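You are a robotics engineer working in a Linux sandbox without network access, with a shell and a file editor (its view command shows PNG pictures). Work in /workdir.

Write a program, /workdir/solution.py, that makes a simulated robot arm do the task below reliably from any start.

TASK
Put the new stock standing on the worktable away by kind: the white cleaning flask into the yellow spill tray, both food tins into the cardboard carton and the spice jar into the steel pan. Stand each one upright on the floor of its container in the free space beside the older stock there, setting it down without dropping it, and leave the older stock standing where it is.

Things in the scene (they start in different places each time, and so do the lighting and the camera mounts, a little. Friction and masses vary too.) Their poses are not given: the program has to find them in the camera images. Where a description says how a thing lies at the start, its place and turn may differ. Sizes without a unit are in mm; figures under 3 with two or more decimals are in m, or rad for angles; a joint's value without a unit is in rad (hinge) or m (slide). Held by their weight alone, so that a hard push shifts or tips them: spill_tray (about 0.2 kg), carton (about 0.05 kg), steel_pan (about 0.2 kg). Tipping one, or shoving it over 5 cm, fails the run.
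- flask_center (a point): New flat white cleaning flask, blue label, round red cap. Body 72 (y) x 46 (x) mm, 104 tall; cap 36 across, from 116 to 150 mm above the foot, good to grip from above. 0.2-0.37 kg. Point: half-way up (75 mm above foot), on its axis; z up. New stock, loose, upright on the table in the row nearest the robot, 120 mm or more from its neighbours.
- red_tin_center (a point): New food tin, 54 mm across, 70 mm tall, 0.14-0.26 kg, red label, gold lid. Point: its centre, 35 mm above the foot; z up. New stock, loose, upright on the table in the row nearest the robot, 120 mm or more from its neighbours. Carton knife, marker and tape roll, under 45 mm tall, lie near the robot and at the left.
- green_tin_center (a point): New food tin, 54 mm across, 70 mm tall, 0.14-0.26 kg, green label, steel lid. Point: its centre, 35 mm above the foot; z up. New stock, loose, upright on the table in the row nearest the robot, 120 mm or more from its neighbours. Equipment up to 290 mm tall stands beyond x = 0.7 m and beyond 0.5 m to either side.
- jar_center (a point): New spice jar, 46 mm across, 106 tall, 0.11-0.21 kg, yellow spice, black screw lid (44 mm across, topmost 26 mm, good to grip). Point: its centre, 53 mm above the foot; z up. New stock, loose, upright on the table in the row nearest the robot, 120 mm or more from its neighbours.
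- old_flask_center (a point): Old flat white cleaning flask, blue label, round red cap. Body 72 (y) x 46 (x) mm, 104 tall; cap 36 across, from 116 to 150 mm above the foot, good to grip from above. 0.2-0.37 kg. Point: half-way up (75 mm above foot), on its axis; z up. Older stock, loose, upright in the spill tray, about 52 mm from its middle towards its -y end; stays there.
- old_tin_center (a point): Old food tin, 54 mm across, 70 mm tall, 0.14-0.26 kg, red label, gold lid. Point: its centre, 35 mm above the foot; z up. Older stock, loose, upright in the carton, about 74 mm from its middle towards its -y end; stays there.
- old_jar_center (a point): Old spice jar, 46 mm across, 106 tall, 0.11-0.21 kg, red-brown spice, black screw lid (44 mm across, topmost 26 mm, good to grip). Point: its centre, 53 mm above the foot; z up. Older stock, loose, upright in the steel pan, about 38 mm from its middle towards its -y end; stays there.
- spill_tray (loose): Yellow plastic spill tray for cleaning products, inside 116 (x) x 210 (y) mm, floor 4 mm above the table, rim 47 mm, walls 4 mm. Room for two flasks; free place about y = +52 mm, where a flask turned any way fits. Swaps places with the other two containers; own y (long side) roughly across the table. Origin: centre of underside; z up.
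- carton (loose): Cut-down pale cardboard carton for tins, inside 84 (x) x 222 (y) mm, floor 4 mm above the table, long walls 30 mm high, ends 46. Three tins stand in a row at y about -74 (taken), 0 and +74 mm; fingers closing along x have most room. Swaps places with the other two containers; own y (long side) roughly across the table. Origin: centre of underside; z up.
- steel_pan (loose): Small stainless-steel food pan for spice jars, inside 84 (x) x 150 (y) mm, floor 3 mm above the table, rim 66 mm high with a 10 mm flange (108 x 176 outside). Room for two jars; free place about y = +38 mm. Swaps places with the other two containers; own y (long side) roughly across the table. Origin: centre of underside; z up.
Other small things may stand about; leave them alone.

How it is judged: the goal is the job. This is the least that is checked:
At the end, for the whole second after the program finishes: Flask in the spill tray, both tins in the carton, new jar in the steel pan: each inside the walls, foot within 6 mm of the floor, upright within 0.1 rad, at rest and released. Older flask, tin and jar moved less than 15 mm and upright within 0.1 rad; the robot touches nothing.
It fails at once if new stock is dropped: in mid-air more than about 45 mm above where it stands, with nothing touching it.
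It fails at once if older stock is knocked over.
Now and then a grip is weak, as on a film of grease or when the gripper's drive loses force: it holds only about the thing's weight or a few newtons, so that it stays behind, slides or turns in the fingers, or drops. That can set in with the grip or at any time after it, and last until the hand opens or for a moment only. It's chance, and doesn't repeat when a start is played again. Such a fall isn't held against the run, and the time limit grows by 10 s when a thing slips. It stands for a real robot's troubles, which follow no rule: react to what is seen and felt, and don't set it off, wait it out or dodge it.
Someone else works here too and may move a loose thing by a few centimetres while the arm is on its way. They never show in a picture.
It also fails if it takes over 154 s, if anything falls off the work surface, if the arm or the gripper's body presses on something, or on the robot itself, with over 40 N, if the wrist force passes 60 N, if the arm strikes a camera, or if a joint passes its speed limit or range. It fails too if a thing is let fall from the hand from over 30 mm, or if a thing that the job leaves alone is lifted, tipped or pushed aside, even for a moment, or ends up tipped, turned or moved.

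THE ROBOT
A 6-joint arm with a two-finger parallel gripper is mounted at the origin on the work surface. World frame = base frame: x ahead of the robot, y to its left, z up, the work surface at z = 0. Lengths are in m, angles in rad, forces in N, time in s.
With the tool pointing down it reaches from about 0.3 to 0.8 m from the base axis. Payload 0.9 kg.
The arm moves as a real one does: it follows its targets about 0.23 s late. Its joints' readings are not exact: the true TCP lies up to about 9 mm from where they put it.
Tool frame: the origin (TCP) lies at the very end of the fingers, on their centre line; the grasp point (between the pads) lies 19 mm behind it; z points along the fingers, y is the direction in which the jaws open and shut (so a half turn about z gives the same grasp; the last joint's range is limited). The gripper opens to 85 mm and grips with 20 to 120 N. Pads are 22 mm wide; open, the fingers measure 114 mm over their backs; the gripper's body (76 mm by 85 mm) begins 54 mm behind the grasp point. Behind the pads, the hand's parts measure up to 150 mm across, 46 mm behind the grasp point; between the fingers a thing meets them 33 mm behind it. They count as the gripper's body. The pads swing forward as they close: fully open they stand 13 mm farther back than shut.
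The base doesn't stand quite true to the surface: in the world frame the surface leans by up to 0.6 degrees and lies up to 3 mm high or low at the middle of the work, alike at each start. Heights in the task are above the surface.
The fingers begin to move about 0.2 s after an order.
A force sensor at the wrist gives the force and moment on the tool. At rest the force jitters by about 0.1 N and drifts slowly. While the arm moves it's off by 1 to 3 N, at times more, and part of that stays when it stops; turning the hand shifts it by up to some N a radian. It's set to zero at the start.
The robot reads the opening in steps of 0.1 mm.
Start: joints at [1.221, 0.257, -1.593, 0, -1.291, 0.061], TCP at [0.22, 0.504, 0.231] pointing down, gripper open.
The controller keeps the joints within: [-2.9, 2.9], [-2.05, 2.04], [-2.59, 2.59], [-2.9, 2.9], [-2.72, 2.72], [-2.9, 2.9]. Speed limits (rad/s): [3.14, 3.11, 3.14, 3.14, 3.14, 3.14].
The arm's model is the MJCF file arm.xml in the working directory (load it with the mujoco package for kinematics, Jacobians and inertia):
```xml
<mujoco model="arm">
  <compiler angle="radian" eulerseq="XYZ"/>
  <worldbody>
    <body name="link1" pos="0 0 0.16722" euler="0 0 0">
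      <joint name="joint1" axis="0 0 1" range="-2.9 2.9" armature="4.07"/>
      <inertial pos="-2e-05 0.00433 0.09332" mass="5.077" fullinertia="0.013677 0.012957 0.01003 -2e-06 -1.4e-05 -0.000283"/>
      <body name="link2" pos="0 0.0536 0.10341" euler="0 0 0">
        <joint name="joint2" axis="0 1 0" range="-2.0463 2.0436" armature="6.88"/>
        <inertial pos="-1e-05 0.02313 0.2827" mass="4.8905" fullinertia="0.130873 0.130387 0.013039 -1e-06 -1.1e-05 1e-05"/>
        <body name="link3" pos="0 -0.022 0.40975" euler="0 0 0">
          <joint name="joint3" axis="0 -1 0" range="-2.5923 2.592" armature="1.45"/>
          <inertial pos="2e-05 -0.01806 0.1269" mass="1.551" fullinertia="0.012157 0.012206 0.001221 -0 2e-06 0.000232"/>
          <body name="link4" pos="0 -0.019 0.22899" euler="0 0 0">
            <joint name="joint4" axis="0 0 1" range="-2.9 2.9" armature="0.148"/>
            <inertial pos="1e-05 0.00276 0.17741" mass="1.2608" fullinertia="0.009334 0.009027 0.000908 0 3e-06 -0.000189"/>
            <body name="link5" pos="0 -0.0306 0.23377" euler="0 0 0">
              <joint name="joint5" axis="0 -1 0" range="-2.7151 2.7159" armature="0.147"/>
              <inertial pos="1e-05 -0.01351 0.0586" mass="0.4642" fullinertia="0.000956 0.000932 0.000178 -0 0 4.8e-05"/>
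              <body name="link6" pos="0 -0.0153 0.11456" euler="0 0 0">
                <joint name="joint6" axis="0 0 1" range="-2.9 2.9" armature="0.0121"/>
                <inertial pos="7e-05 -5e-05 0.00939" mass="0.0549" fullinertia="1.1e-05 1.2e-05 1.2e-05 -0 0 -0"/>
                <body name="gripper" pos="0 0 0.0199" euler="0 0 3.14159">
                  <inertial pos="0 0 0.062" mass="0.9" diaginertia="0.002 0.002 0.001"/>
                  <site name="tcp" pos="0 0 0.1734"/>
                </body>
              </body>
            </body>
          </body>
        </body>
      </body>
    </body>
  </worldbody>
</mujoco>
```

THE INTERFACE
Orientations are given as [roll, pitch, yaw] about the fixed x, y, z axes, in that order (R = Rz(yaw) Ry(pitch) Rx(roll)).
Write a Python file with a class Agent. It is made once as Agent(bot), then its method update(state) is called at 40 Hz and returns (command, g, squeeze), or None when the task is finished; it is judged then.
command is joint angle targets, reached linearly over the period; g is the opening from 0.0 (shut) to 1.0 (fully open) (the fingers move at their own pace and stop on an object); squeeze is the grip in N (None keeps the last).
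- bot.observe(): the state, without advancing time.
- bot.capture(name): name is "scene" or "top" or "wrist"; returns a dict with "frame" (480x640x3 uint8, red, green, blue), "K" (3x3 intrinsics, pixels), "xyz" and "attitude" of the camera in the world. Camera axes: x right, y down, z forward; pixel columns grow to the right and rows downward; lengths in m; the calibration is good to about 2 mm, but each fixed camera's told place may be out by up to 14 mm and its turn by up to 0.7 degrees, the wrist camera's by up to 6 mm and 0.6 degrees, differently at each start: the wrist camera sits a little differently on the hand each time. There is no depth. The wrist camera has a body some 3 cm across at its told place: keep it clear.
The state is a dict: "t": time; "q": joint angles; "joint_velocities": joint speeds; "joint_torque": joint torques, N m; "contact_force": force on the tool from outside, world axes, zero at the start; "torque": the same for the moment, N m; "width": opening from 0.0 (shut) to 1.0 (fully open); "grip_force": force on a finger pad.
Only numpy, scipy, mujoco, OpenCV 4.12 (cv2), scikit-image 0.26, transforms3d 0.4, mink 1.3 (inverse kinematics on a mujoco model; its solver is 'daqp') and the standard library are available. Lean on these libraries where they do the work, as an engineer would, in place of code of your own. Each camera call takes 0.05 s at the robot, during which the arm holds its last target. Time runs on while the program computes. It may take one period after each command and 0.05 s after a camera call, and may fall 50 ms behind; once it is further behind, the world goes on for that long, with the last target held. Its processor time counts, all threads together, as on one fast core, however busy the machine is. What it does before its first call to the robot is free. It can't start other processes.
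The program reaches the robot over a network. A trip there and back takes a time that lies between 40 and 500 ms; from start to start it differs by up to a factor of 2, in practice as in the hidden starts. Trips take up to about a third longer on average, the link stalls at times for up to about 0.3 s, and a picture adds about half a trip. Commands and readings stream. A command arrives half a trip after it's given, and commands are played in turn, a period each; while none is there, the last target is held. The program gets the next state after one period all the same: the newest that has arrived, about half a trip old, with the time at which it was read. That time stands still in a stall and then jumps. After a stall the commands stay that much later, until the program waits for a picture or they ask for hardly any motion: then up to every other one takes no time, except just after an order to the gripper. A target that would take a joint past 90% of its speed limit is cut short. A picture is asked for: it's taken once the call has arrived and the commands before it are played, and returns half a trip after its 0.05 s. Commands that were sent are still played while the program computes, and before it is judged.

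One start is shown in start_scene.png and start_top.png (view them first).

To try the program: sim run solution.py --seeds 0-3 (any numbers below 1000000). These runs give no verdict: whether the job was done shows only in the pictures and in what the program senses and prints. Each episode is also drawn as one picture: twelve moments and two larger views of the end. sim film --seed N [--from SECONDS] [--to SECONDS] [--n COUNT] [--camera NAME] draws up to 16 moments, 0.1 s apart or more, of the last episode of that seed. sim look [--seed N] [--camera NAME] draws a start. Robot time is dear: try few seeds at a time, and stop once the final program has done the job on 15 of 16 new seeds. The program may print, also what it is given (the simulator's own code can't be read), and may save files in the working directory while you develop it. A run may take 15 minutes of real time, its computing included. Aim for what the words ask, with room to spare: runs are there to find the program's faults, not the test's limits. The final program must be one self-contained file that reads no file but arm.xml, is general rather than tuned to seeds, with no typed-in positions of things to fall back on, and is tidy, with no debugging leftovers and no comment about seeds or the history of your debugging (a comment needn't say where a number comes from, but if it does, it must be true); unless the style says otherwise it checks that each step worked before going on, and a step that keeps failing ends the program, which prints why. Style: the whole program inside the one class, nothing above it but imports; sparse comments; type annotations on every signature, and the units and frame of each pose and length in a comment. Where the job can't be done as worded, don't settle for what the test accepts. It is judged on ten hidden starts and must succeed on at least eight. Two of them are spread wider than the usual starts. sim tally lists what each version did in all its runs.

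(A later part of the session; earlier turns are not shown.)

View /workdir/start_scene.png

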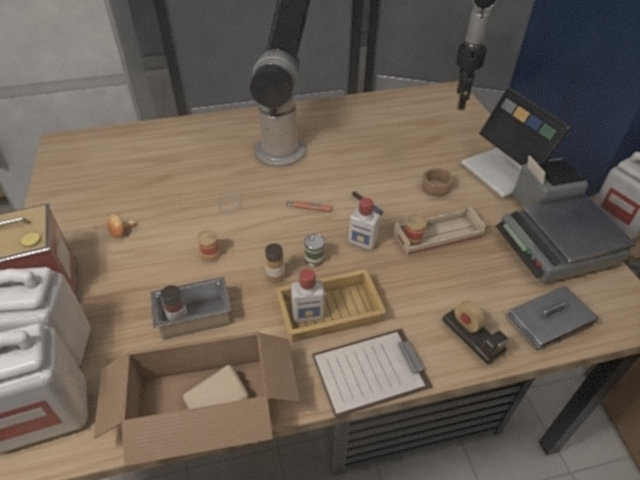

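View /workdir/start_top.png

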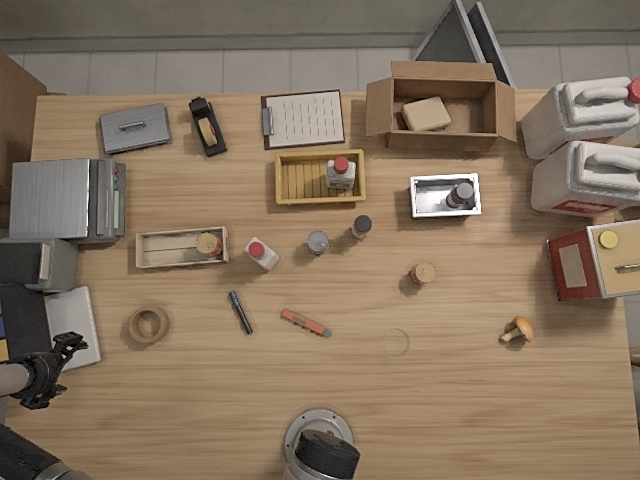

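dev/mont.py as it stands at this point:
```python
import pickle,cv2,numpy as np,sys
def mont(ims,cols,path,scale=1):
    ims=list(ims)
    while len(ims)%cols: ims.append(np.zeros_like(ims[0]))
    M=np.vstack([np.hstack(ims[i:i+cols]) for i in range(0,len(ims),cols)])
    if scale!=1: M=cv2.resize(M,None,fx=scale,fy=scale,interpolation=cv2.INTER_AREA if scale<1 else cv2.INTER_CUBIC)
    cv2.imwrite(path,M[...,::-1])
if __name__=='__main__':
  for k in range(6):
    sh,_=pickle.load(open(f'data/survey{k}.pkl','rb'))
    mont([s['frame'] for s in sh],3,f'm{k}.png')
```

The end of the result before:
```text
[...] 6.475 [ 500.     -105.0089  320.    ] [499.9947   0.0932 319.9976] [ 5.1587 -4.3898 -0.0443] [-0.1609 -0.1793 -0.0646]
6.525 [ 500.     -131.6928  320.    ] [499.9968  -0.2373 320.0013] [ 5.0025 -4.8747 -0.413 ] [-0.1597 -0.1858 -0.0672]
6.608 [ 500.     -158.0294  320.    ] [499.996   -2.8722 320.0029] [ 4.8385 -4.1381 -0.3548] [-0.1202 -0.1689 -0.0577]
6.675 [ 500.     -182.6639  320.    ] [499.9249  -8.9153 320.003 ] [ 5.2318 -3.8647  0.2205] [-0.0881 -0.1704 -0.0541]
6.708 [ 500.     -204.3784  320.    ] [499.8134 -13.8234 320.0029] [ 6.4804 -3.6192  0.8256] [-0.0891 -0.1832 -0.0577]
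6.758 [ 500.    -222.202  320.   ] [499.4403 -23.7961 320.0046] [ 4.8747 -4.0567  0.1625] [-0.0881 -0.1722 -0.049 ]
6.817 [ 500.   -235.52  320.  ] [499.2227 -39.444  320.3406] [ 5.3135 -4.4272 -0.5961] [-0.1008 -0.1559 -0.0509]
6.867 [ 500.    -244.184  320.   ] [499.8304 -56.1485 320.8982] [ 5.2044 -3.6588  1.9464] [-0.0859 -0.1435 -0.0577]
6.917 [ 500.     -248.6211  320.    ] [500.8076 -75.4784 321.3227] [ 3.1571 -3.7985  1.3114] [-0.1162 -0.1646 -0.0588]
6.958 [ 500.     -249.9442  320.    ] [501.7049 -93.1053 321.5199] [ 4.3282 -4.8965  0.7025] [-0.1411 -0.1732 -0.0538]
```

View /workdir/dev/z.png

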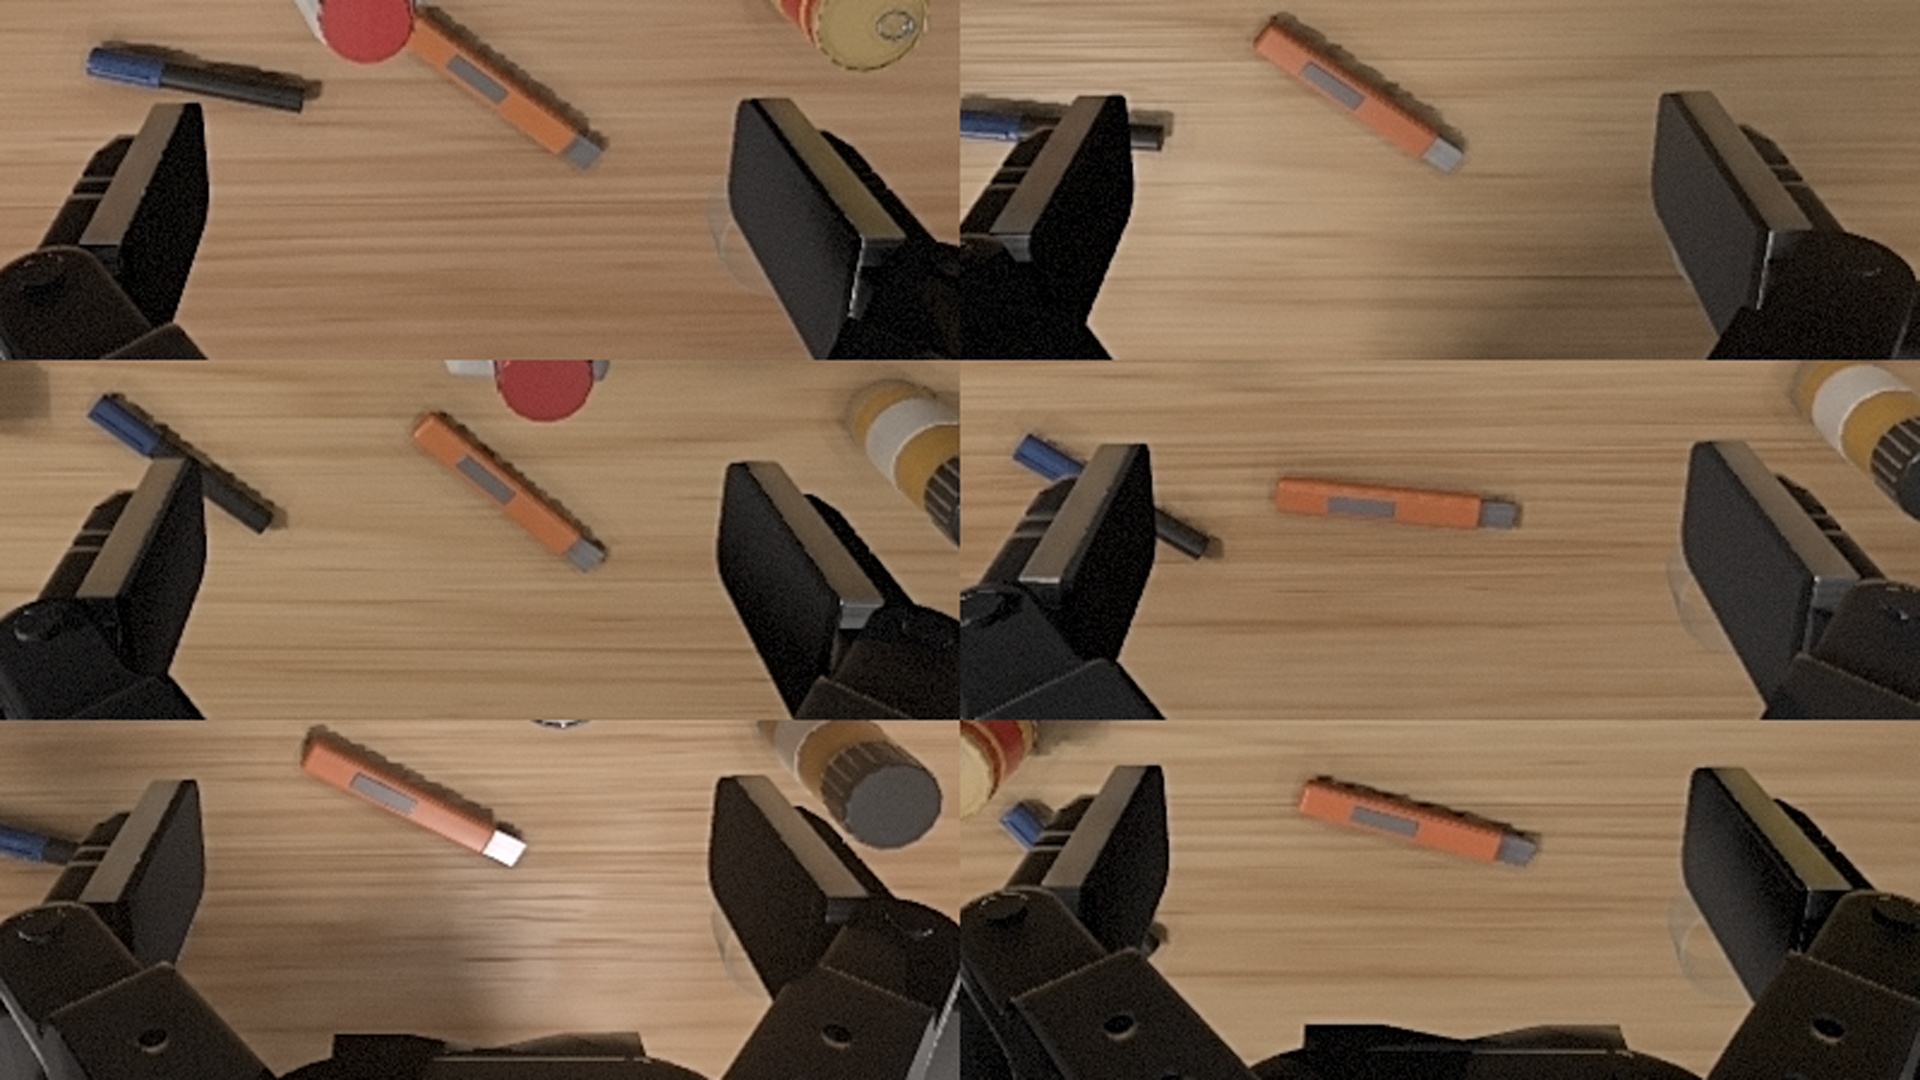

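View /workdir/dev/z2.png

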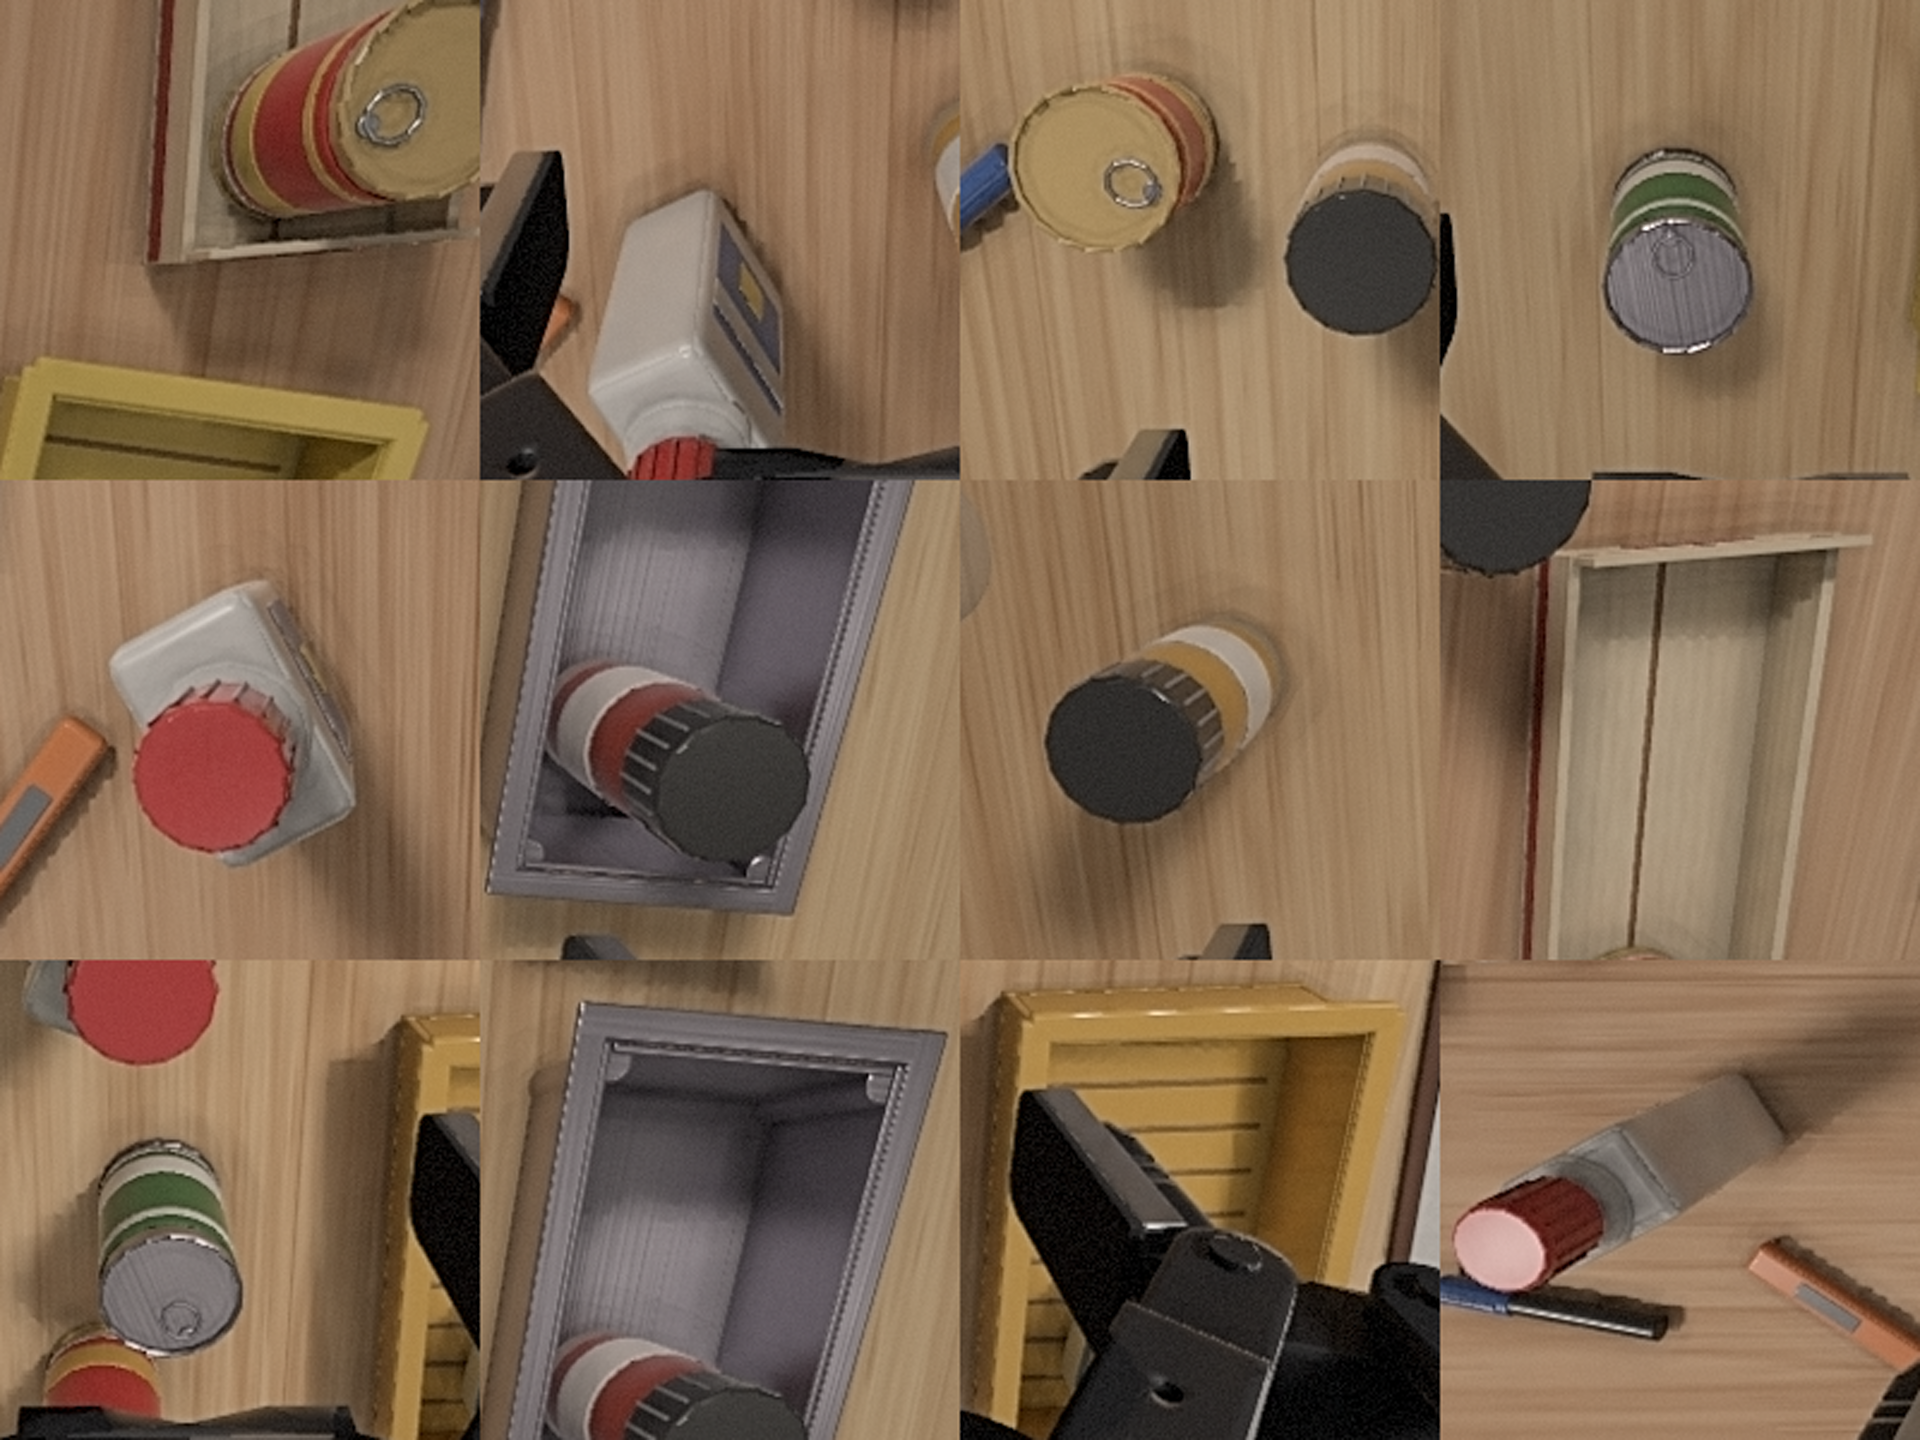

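```bash
cd /workdir/dev; cat > p1.py <<'E'
import pickle,numpy as np,mujoco,cv2,time
from transforms3d.euler import euler2mat,mat2euler
from scipy.optimize import minimize
from scipy.ndimage import map_coordinates
from mont import mont
np.set_printoptions(precision=2,suppress=True,linewidth=170)
m=mujoco.MjModel.from_xml_path('../arm.xml'); d=mujoco.MjData(m)
def fk(q):
    d.qpos[:]=q; mujoco.mj_kinematics(m,d); T=np.eye(4); T[:3,3]=d.site_xpos[0]; T[:3,:3]=d.site_xmat[0].reshape(3,3); return T
def told(s):
    T=np.eye(4); T[:3,3]=s['xyz']; T[:3,:3]=euler2mat(*s['attitude']); return T
def field(img,sig=0.8,c=3.0):
    lab=cv2.cvtColor(img.astype(np.float32)/255,cv2.COLOR_RGB2Lab)*np.float32([1,2,2])
    lab=cv2.GaussianBlur(lab,(0,0),sig)
    gx=cv2.Sobel(lab,-1,1,0,scale=1/8); gy=cv2.Sobel(lab,-1,0,1,scale=1/8)
    xx=(gx*gx).sum(2); yy=(gy*gy).sum(2); xy=(gx*gy).sum(2)
    t=xx+yy+1e-6; g=np.sqrt(t); w=g/(g+c)/t
    return np.dstack([(xx-yy)*w,2*xy*w])
def proj(K,T,P):
    c=(P-T[:3,3])@T[:3,:3]; return c[...,:2]/c[...,2:]*K[0,0]+K[:2,2]
def seg(a,b,n):
    a=np.array(a,float);b=np.array(b,float); u=(np.arange(n+1)/n)[:,None]; p=a+(b-a)*u
    return np.stack([p[:-1],p[1:]],1)
def support(F,K,T,S):
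    uv=proj(K,T,S); mid=uv.mean(-2); t=uv[...,1,:]-uv[...,0,:]; t/=np.linalg.norm(t,axis=-1,keepdims=True)
    a=map_coordinates(F[...,0],[mid[...,1],mid[...,0]],order=1); b=map_coordinates(F[...,1],[mid[...,1],mid[...,0]],order=1)
    return a*(t[...,1]**2-t[...,0]**2)-b*2*t[...,0]*t[...,1]
def pads():
    S=[]
    for s in (-1,1):
        y=s*.0425
        S+=[seg((-.009,y,-.013),(.009,y,-.013),10),seg((.011,y+s*.001,-.013),(.011,y+s*.006,-.013),10),seg((-.011,y,-.015),(-.011,y,-.04),10)]
    return np.concatenate(S)
def draw(img,K,T,S,k=1,col=(0,255,0)):
    for a,b in proj(K,T,S):
        cv2.line(img,tuple(np.int32(((a+.5)*k-.5)*16)),tuple(np.int32(((b+.5)*k-.5)*16)),col,1,cv2.LINE_AA,4)
if __name__=='__main__':
  ims=[]
  for k in range(6):
    sh,_=pickle.load(open(f'data/survey{k}.pkl','rb'))
    M=np.linalg.inv(fk(sh[2]['st']['q']))@told(sh[2]); K=sh[2]['K']; S=pads()
    for s in sh[2:]:
        F=field(s['frame'],1.0,10)
        g=np.mgrid[-8:8.1:1,-8:8.1:1,-8:8.1:2].reshape(3,-1).T/1000
        sc=support(F,K,M,S[None]+g[:,None,None]).mean(1); x=g[sc.argmax()]
        r=minimize(lambda x:-support(F,K,M,S+x/1000).mean(),x*1000,method='Nelder-Mead',options=dict(initial_simplex=x*1000+np.r_[np.zeros((1,3)),np.eye(3)*.5],xatol=.02))
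        print(k,r.x,-r.fun)
    im=cv2.resize(s['frame'],None,fx=3,fy=3,interpolation=cv2.INTER_CUBIC); draw(im,K,M,S+r.x/1000,3); ims.append(im[840:1260,510:1530])
  mont(ims,2,'z.png')
E
python p1.py
```

View /workdir/dev/z.png

```text
0 [-5.08  2.93 -3.59] 0.38451849647009423
0 [-5.03  3.   -3.93] 0.44855189091485204
0 [-3.78  3.07 -3.35] 0.4792680577833421
0 [-4.74  2.98 -3.69] 0.43786856153562226
0 [-5.52  2.77 -3.05] 0.41155909102123894
0 [-5.19  2.93 -3.63] 0.4238299824894763
0 [-5.35  2.84 -3.36] 0.3802954246315193
1 [-4.36 -3.   -2.86] 0.4319032787506016
1 [-4.33 -2.91 -2.92] 0.4831253532283929
1 [-4.36 -3.04 -2.87] 0.42499057861507944
1 [-4.27 -2.96 -3.01] 0.43350466391384235
1 [-3.37 -2.64 -3.9 ] 0.4280804484160416
1 [-3.81 -2.84 -3.09] 0.4065272290615002
1 [-4.28 -2.96 -3.  ] 0.4058825881398578
2 [-6.28  2.15 -1.67] 0.4728835904338898
2 [-6.2   2.09 -1.82] 0.4872738016481728
2 [-5.86  2.01 -1.87] 0.444353758770528
2 [-6.23  2.11 -1.76] 0.49068084165815457
2 [-6.32  2.14 -1.61] 0.45267815121585453
2 [-6.34  2.14 -1.58] 0.42259941495858316
2 [-6.29  2.17 -1.61] 0.44271669367664646
3 [-1.7   1.24 -4.64] 0.4360935417437247
3 [-1.36  1.27 -4.5 ] 0.46683429818364597
3 [-0.59  1.34 -4.63] 0.4206839031871829
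3 [-1.36  1.25 -4.52] 0.4555574631462242
3 [-1.84  1.16 -4.38] 0.36173566966055903
3 [-1.72  1.26 -4.62] 0.4256665710632905
3 [-1.29  1.39 -4.63] 0.435346989695884
4 [-0.75  1.2   2.53] 0.3942675693555494
4 [-0.33  1.36  2.55] 0.40352009218655477
4 [-0.31  1.38  2.5 ] 0.39576621755639624
4 [-0.81  1.18  2.65] 0.4406868446553703
4 [-0.79  1.2   2.61] 0.3451683041908982
4 [-0.85  1.17  2.73] 0.41890687546452665
4 [-3.64 -0.02  7.46] 0.392060389365556
5 [2.52 2.73 0.19] 0.394682804669423
5 [2.33 2.68 0.36] 0.46928827849913063
5 [2.21 2.77 0.62] 0.44380655846262707
5 [2.17 2.6  0.69] 0.4651220999897085
5 [2.39 2.71 0.48] 0.45794909378685505
5 [2.22 2.62 0.59] 0.44172148594244104
5 [2.13 2.51 0.92] 0.3542296834462691
```

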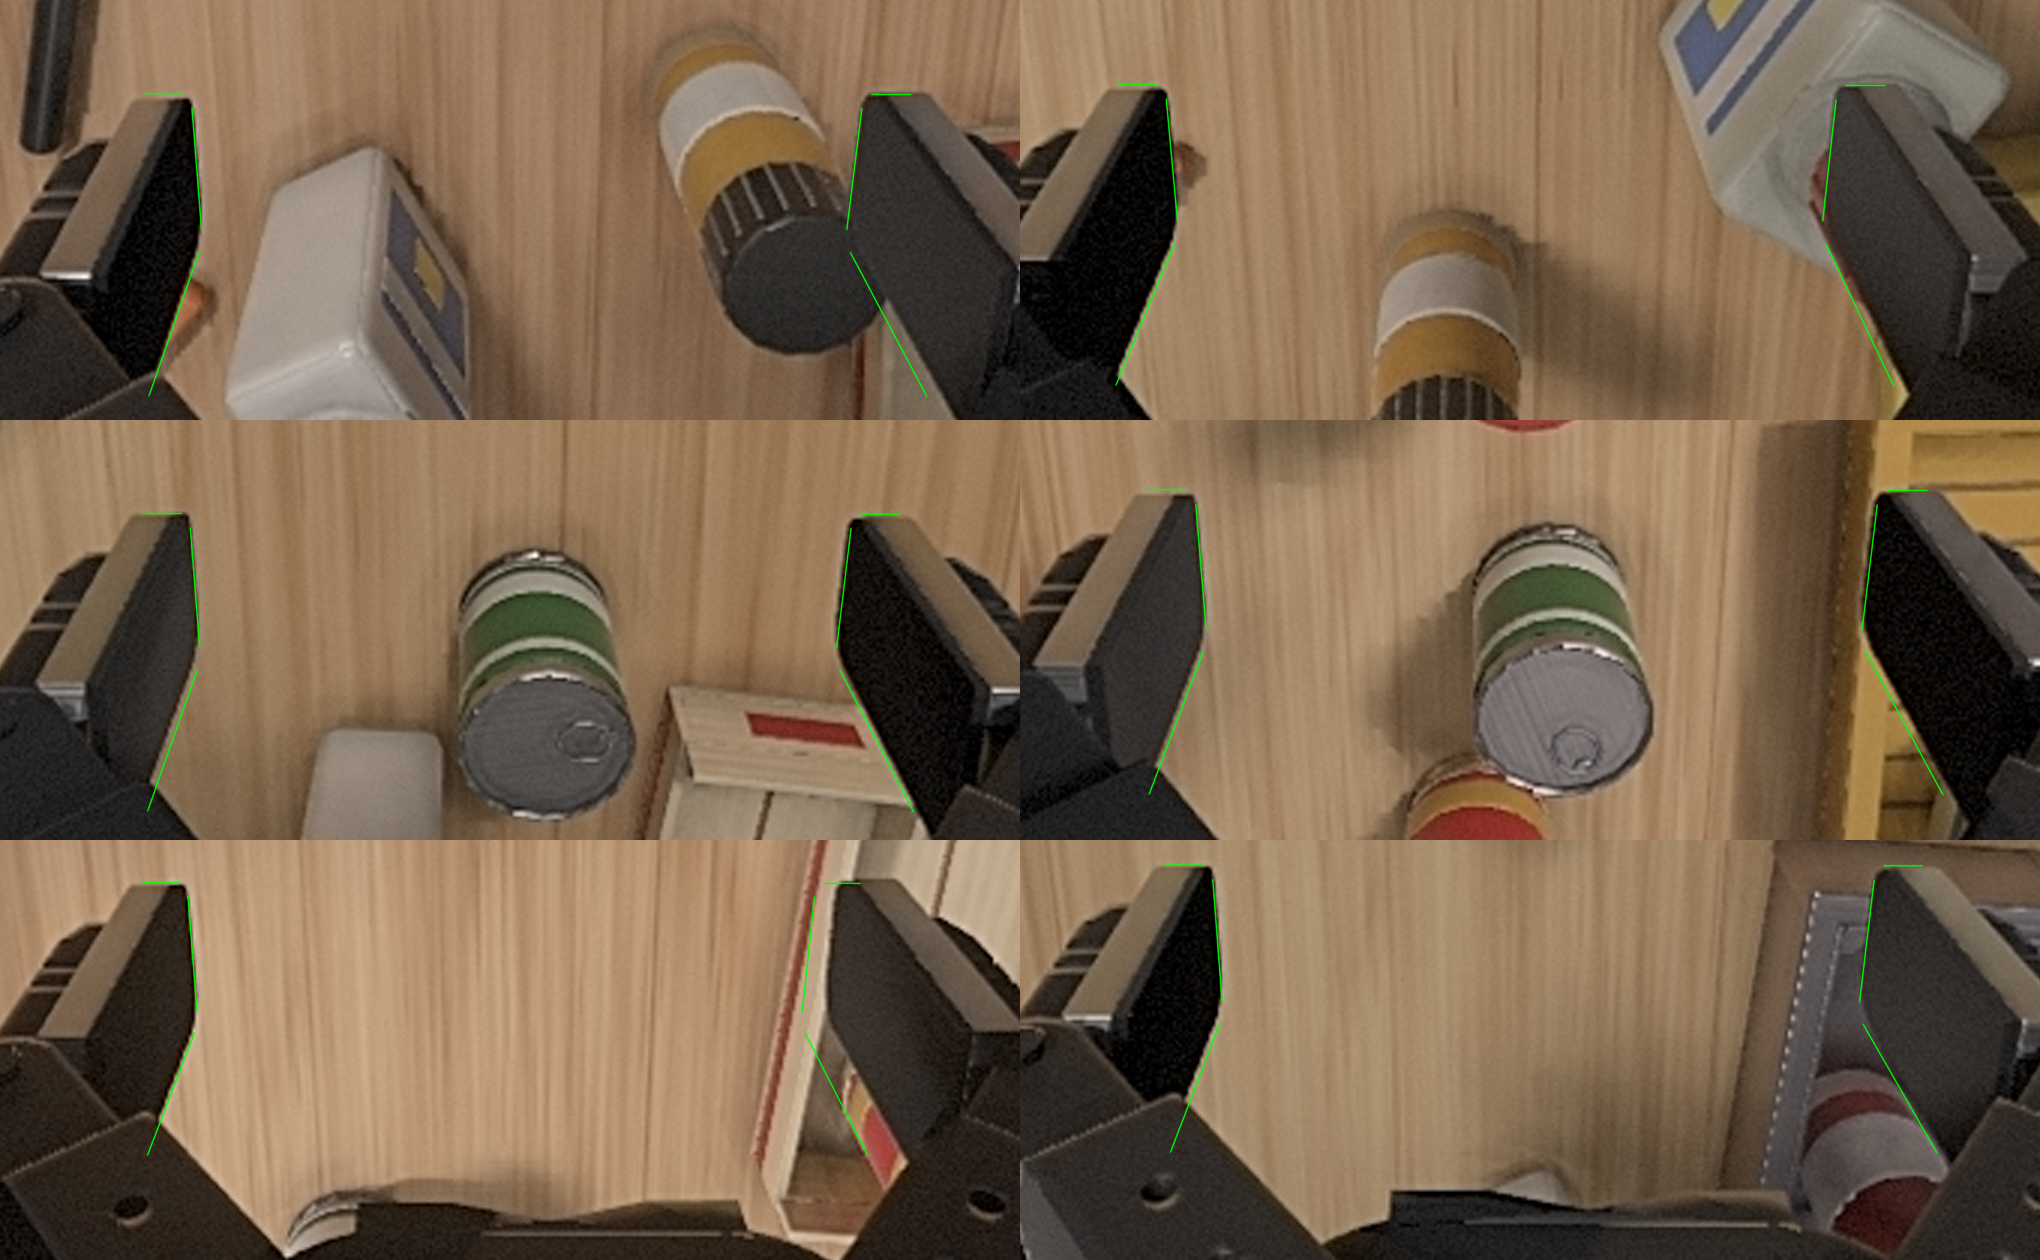

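```bash
cd /workdir/dev; cat > p2.py <<'E'
from p1 import *
from skimage.feature import peak_local_max
def ring(r,z,n=32):
    a=np.arange(n)*2*np.pi/n; c=np.c_[np.cos(a),np.sin(a),0*a]*r+[0,0,z]; t=np.c_[-np.sin(a),np.cos(a),0*a]*.001
    return np.stack([c-t,c+t],1)
def sup(F,K,T,S):
    uv=proj(K,T,S).astype(np.float32); mid=uv.mean(-2); t=uv[...,1,:]-uv[...,0,:]; t/=np.linalg.norm(t,axis=-1,keepdims=True)
    f=cv2.remap(F,mid,None,cv2.INTER_LINEAR)
    ok=(mid[...,0]>2)&(mid[...,0]<637)&(mid[...,1]>2)&((mid[...,1]<295)|((mid[...,1]<390)&(abs(mid[...,0]-340)<100)))
    return (f[...,0]*(t[...,1]**2-t[...,0]**2)-f[...,1]*2*t[...,0]*t[...,1])*ok,ok
def load(k):
    sh,_=pickle.load(open(f'data/survey{k}.pkl','rb'))
    M=np.linalg.inv(fk(sh[2]['st']['q']))@told(sh[2]); K=sh[2]['K']; S=pads()
    F=field(np.median([s['frame'] for s in sh[2:]],0),1.0,10)
    g=np.mgrid[-8:8.1:1,-8:8.1:1,-8:8.1:2].reshape(3,-1).T/1000
    sc=support(F,K,M,S[None]+g[:,None,None]).mean(1); x=g[sc.argmax()]
    r=minimize(lambda x:-support(F,K,M,S+x/1000).mean(),x*1000,method='Nelder-Mead',options=dict(initial_simplex=x*1000+np.r_[np.zeros((1,3)),np.eye(3)*.5],xatol=.02))
    M2=M.copy(); M2[:3,3]-=r.x/1000
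    V=[]
    for s in sh[3:]:
        tool=told(s)@np.linalg.inv(M); F=field(s['frame'],0.8,3)
        V.append(dict(K=K,T=tool@M2,tool=tool,q=s['st']['q'],M=M2,F=F,B=cv2.GaussianBlur(F,(0,0),1.5),img=s['frame'],lab=cv2.cvtColor(s['frame'].astype(np.float32)/255,cv2.COLOR_RGB2Lab)))
    return V
if __name__=='__main__':
  out={}; ims=[]
  for k in range(6):
    V=load(k); obs=[]
    print('seed',k,'wood',[np.median(v['lab'][:300].reshape(-1,3),0) for v in V[:2]])
    xs=np.arange(.28,.72,.003); ys=np.arange(-.45,.45,.003); G=np.stack(np.meshgrid(xs,ys,[0],indexing='ij'),-1).reshape(-1,3)
    for name,r,z,cnt in [('flask',.018,.152,2),('jar',.022,.107,2),('tin',.027,.071,3)]:
        S=ring(r,z,24); num=0;den=0
        for v in V[:3]:
            a=[sup(v['B'],v['K'],v['T'],S[None]+g[:,None,None]) for g in np.array_split(G,3)]
            num=num+np.concatenate([x[0].sum(1) for x in a]); den=den+np.concatenate([x[1].sum(1) for x in a])
        sc=(num/(den+12)).reshape(len(xs),len(ys))
        pk=peak_local_max(sc,min_distance=10,num_peaks=cnt+2,exclude_border=False)
        print(name,[(round(xs[i],3).item(),round(ys[j],3).item(),round(sc[i,j],2).item()) for i,j in pk])
        for i,j in pk[:cnt]:
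            p=np.array([xs[i],ys[j],0]); S=ring(r,z,64)
            for vi,v in enumerate(V):
                if sup(v['F'],v['K'],v['T'],(S+p)[None])[1].mean()<.9: continue
                g=np.mgrid[-10:10.1:1,-10:10.1:1,0:1].reshape(3,-1).T/1000+p
                x=g[sup(v['B'],v['K'],v['T'],S[None]+g[:,None,None])[0].mean(1).argmax()]
                ray=x+[0,0,z]-v['T'][:3,3]; ray/=ray[2]; A=np.c_[[1,0,0],[0,1,0],ray*6]/1000
                R=minimize(lambda u:-sup(v['F'],v['K'],v['T'],(S+x+A@u)[None])[0].mean(),np.zeros(3),method='Nelder-Mead',options=dict(initial_simplex=np.r_[np.zeros((1,3)),np.eye(3)],xatol=.05))
                P=x+A@R.x; uv=proj(v['K'],v['T'],(ring(r*.6,z,12)[:,0]+P)).astype(int)
                print('   ',name,vi,P*1000,round(-R.fun,2),np.median(v['lab'][uv[:,1],uv[:,0]],0))
                obs.append((name,(i,j),vi,P+[0,0,z],r,z))
    out[k]=obs
  pickle.dump(out,open('obs.pkl','wb'))
E
python p2.py
```

```text
seed 0 wood [array([52.4 ,  7.8 , 18.48], dtype=float32), array([51.89,  8.17, 19.83], dtype=float32)]
flask [(0.442, 0.03, 0.45), (0.616, -0.366, 0.36), (0.565, 0.078, 0.28), (0.487, 0.375, 0.23)]
    flask 1 [435.19  29.26 -15.96] 0.75 [41.57 40.2  22.55]
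    flask 4 [440.51  26.44  -6.38] 0.76 [40.76 39.52 21.97]
    flask 2 [ 618.16 -369.48   -3.96] 0.67 [35.93 36.51 20.26]
jar [(0.562, 0.09, 0.44), (0.622, -0.384, 0.35), (0.505, 0.195, 0.23), (0.559, 0.321, 0.23)]
    jar 0 [561.79  84.97 -10.92] 0.67 [28.5   0.66  2.27]
    jar 1 [561.41  88.3   -3.9 ] 0.74 [26.12  0.89  1.72]
    jar 4 [561.94  86.91  -6.19] 0.69 [21.54  0.7   1.75]
    jar 2 [ 623.43 -388.45   -8.67] 0.62 [36.79 36.57 20.12]
tin [(0.499, 0.213, 0.46), (0.622, -0.396, 0.35), (0.676, -0.12, 0.34), (0.406, -0.207, 0.32), (0.559, 0.081, 0.25)]
    tin 0 [496.89 214.9   -1.44] 0.62 [56.31  0.75  1.47]
    tin 1 [493.01 224.14 -17.33] 0.78 [92.99  1.16  2.03]
    tin 5 [496.74 213.69   1.76] 0.65 [51.67  0.79  1.49]
    tin 2 [ 622.08 -394.02    6.09] 0.58 [35.87 35.63 20.5 ]
seed 1 wood [array([49.31,  6.48, 20.64], dtype=float32), array([48.51,  6.36, 20.36], dtype=float32)]
flask [(0.574, 0.126, 0.45), (0.361, -0.333, 0.25), (0.541, 0.306, 0.25), (0.481, -0.021, 0.22)]
    flask 0 [575.06 123.65  -7.05] 0.71 [42.52 32.63 18.91]
    flask 1 [574.05 129.27 -13.72] 0.76 [39.73 37.83 21.58]
    flask 2 [ 377.51 -325.56   23.62] 0.49 [54.69  4.08 25.38]
jar [(0.469, 0.015, 0.44), (0.328, -0.348, 0.28), (0.646, 0.255, 0.23), (0.538, 0.312, 0.23)]
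    jar 0 [465.36   9.53 -10.96] 0.64 [25.83  2.3   5.77]
    jar 1 [467.47  14.89  -2.91] 0.71 [27.99  2.01  4.91]
    jar 2 [460.64  25.71 -16.97] 0.72 [28.85  0.86  1.83]
    jar 4 [467.13  14.75  -4.41] 0.72 [27.78  1.84  4.77]
    jar 2 [ 332.58 -343.5     5.84] 0.49 [54.69  4.08 25.38]
tin [(0.532, 0.315, 0.42), (0.301, -0.357, 0.3), (0.601, -0.39, 0.28), (0.649, 0.252, 0.21), (0.658, -0.027, 0.2)]
    tin 0 [530.13 319.53 -14.24] 0.66 [55.18  1.08  1.66]
    tin 5 [531.44 315.71   2.71] 0.62 [43.15  0.98  2.26]
    tin 2 [ 305.13 -355.29    5.72] 0.56 [54.44  4.23 25.71]
    tin 2 [ 600.46 -387.53    6.91] 0.52 [44.8   4.01 21.28]
seed 2 wood [array([52.7 ,  7.09, 22.23], dtype=float32), array([52.4 ,  7.05, 21.55], dtype=float32)]
flask [(0.532, 0.303, 0.45), (0.445, -0.042, 0.42), (0.385, -0.255, 0.37), (0.43, 0.285, 0.22)]
    flask 0 [531.19 302.45  -3.95] 0.77 [40.79 35.68 19.34]
    flask 5 [533.26 304.05  -3.02] 0.73 [39.59 33.87 18.32]
    flask 1 [440.46 -40.28  -7.78] 0.71 [35.98 34.9  19.13]
    flask 2 [436.55 -31.33 -18.44] 0.73 [40.51 36.1  19.55]
    flask 4 [442.07 -40.21  -5.72] 0.66 [34.59 34.64 19.3 ]
jar [(0.355, -0.255, 0.37), (0.526, 0.309, 0.37), (0.301, 0.336, 0.25), (0.406, 0.288, 0.22)]
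    jar 2 [ 351.17 -256.27   -7.12] 0.67 [23.54  0.25  2.19]
    jar 3 [ 354.14 -255.46   -4.06] 0.68 [30.44  0.65  2.27]
    jar 0 [520.11 312.1  -28.94] 0.77 [41.2  35.68 19.2 ]
    jar 5 [539.05 306.04  -1.97] 0.38 [40.36 32.48 18.15]
tin [(0.499, 0.042, 0.43), (0.574, -0.186, 0.4), (0.34, -0.258, 0.32), (0.388, 0.288, 0.3), (0.523, 0.318, 0.26)]
    tin 0 [495.69  35.31 -18.16] 0.63 [50.21  1.34  2.31]
    tin 1 [501.49  40.57   6.03] 0.65 [47.75  0.97  2.08]
    tin 2 [494.92  57.27 -26.66] 0.74 [73.02  1.29  2.73]
    tin 4 [499.97  43.57   0.47] 0.68 [42.52  1.18  1.7 ]
    tin 1 [ 573.36 -181.88    6.99] 0.61 [51.54  4.12 25.8 ]
    tin 2 [ 572.61 -183.53   -5.14] 0.6 [57.81  4.02 26.46]
    tin 3 [ 575.67 -183.24   -4.21] 0.62 [56.18  3.81 27.05]
    tin 2 [ 343.24 -256.55    4.35] 0.54 [23.22  0.93  2.65]
    tin 3 [ 327.15 -275.5   -24.89] 0.68 [30.44  0.65  2.27]
seed 3 wood [array([53.44,  6.2 , 20.72], dtype=float32), array([54.59,  6.45, 21.3 ], dtype=float32)]
flask [(0.496, 0.18, 0.47), (0.394, -0.246, 0.38), (0.667, -0.021, 0.3), (0.487, 0.384, 0.23)]
    flask 0 [494.47 177.79  -7.69] 0.74 [39.65 35.82 19.59]
    flask 1 [492.91 184.2  -12.56] 0.76 [37.66 39.7  22.59]
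    flask 5 [504.81 175.33  -0.43] 0.14 [60.83  6.93 22.95]
    flask 2 [ 404.43 -246.04   14.87] 0.68 [19.53  0.5   1.66]
    flask 3 [ 386.32 -234.85   -3.5 ] 0.68 [18.14  0.5   1.64]
jar [(0.37, -0.246, 0.36), (0.484, 0.168, 0.27), (0.562, -0.435, 0.27), (0.298, 0.336, 0.24)]
    jar 2 [ 366.31 -247.2    -4.37] 0.68 [19.53  0.5   1.77]
    jar 3 [ 366.96 -248.65   -3.14] 0.68 [17.67  0.5   1.66]
    jar 0 [476.39 159.86 -32.33] 0.74 [39.17 36.06 19.7 ]
    jar 1 [492.7  152.21  12.6 ] 0.3 [39.3   0.26  6.17]
    jar 5 [485.   181.8   -6.48] 0.78 [39.93 40.   22.45]
tin [(0.499, 0.051, 0.44), (0.475, -0.045, 0.32), (0.355, -0.249, 0.29), (0.562, -0.45, 0.23), (0.481, 0.162, 0.22)]
    tin 0 [500.02  56.91   5.01] 0.67 [42.81  2.75  1.  ]
    tin 1 [500.52  50.82   7.68] 0.66 [52.95  3.02  1.17]
    tin 2 [499.83  41.93   7.7 ] 0.59 [46.29  2.7   0.99]
    tin 4 [498.16  51.2    0.1 ] 0.7 [50.35  2.91  1.17]
    tin 0 [473.16 -46.28  -8.56] 0.58 [52.29  4.02 26.3 ]
    tin 1 [473.26 -44.32  -2.11] 0.55 [55.83  4.03 25.53]
    tin 2 [471.89 -41.8   -6.43] 0.52 [55.61  4.02 25.99]
    tin 4 [473.25 -46.15  -3.81] 0.59 [56.82  4.02 27.03]
    tin 2 [ 355.28 -247.49    1.61] 0.51 [19.47  0.84  1.8 ]
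    tin 3 [ 364.94 -252.43   15.5 ] 0.49 [17.92  0.52  1.73]
seed 4 wood [array([55.  ,  7.12, 21.66], dtype=float32), array([55.87,  7.34, 21.09], dtype=float32)]
flask [(0.592, 0.33, 0.45), (0.457, 0.213, 0.42), (0.406, -0.207, 0.34), (0.46, -0.099, 0.19)]
    flask 0 [592.71 332.87  -7.28] 0.76 [34.07 33.72 18.59]
    flask 0 [455.02 214.64  -9.71] 0.72 [43.72 32.55 18.18]
    flask 1 [452.55 221.28 -12.35] 0.67 [29.61 32.66 18.41]
    flask 5 [456.72 214.52  -7.28] 0.77 [38.82 35.34 19.85]
jar [(0.382, -0.204, 0.41), (0.595, 0.339, 0.4), (0.445, 0.21, 0.2), (0.592, -0.417, 0.19)]
    jar 2 [ 370.24 -201.22  -18.1 ] 0.68 [37.68  1.47  3.78]
    jar 3 [ 379.18 -203.5    -4.46] 0.71 [32.06  1.06  2.38]
    jar 0 [596.48 349.44 -33.79] 0.76 [34.07 33.66 18.58]
tin [(0.433, -0.057, 0.49), (0.637, 0.018, 0.38), (0.535, 0.198, 0.33), (0.592, 0.348, 0.32), (0.367, -0.201, 0.26)]
    tin 0 [437.96 -50.5    7.49] 0.68 [54.99  3.66  0.  ]
    tin 1 [427.76 -60.82 -10.83] 0.73 [75.01  4.06 -0.39]
    tin 2 [434.86 -64.25   8.99] 0.69 [48.51  3.15 -0.67]
    tin 4 [434.24 -54.88   6.73] 0.66 [54.54  3.59 -0.35]
    tin 0 [640.31  16.08  -6.73] 0.65 [63.82  4.34 27.91]
    tin 1 [637.72  19.27   2.78] 0.6 [59.43  4.27 26.74]
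    tin 2 [635.39  20.22  -3.07] 0.63 [53.73  4.16 25.64]
    tin 4 [638.38  19.76   0.18] 0.57 [50.02  4.38 24.19]
    tin 0 [534.95 199.45 -10.45] 0.51 [60.77  4.23 26.4 ]
    tin 1 [535.05 197.09   3.47] 0.63 [49.98  4.02 23.88]
    tin 5 [537.17 199.57  -5.9 ] 0.52 [60.16  4.3  26.3 ]
seed 5 wood [array([54.5 ,  4.94, 18.61], dtype=float32), array([55.32,  5.17, 20.66], dtype=float32)]
flask [(0.496, -0.063, 0.47), (0.649, -0.336, 0.28), (0.478, 0.177, 0.27), (0.499, -0.321, 0.26)]
    flask 1 [493.48 -63.94  -8.43] 0.77 [41.66 38.73 21.48]
    flask 2 [490.65 -52.81 -18.83] 0.67 [58.77 21.35 12.49]
    flask 4 [494.89 -63.27  -4.59] 0.7 [39.36 40.78 23.4 ]
jar [(0.463, 0.201, 0.43), (0.487, -0.333, 0.36), (0.661, -0.351, 0.28), (0.61, -0.003, 0.27)]
    jar 0 [459.7  201.78  -8.76] 0.7 [24.04  0.25  2.2 ]
    jar 1 [451.01 221.89 -39.26] 0.74 [61.9   0.71  4.3 ]
    jar 5 [461.1  202.77  -5.02] 0.75 [23.36  0.69  2.2 ]
    jar 2 [ 487.65 -332.43    3.93] 0.69 [67.45  3.95  0.27]
    jar 3 [ 476.75 -315.8    11.1 ] 0.65 [45.51  3.04  0.25]
tin [(0.478, -0.342, 0.44), (0.601, 0.213, 0.43), (0.379, 0.222, 0.31), (0.673, -0.363, 0.3), (0.502, 0.402, 0.24)]
    tin 2 [ 475.23 -344.12   -3.53] 0.66 [66.9   3.95  0.27]
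    tin 3 [ 477.52 -338.99    5.19] 0.69 [45.51  3.16  0.02]
    tin 0 [601.17 212.22  -2.67] 0.6 [57.4   3.97 27.95]
    tin 1 [601.62 212.25  -0.01] 0.68 [61.5   3.7  24.88]
    tin 5 [601.34 213.25  -1.17] 0.62 [58.99  3.95 27.47]
    tin 0 [371.39 223.57 -10.65] 0.55 [60.34  4.16 28.05]
    tin 5 [372.93 223.52 -10.64] 0.6 [60.28  4.04 28.45]
```

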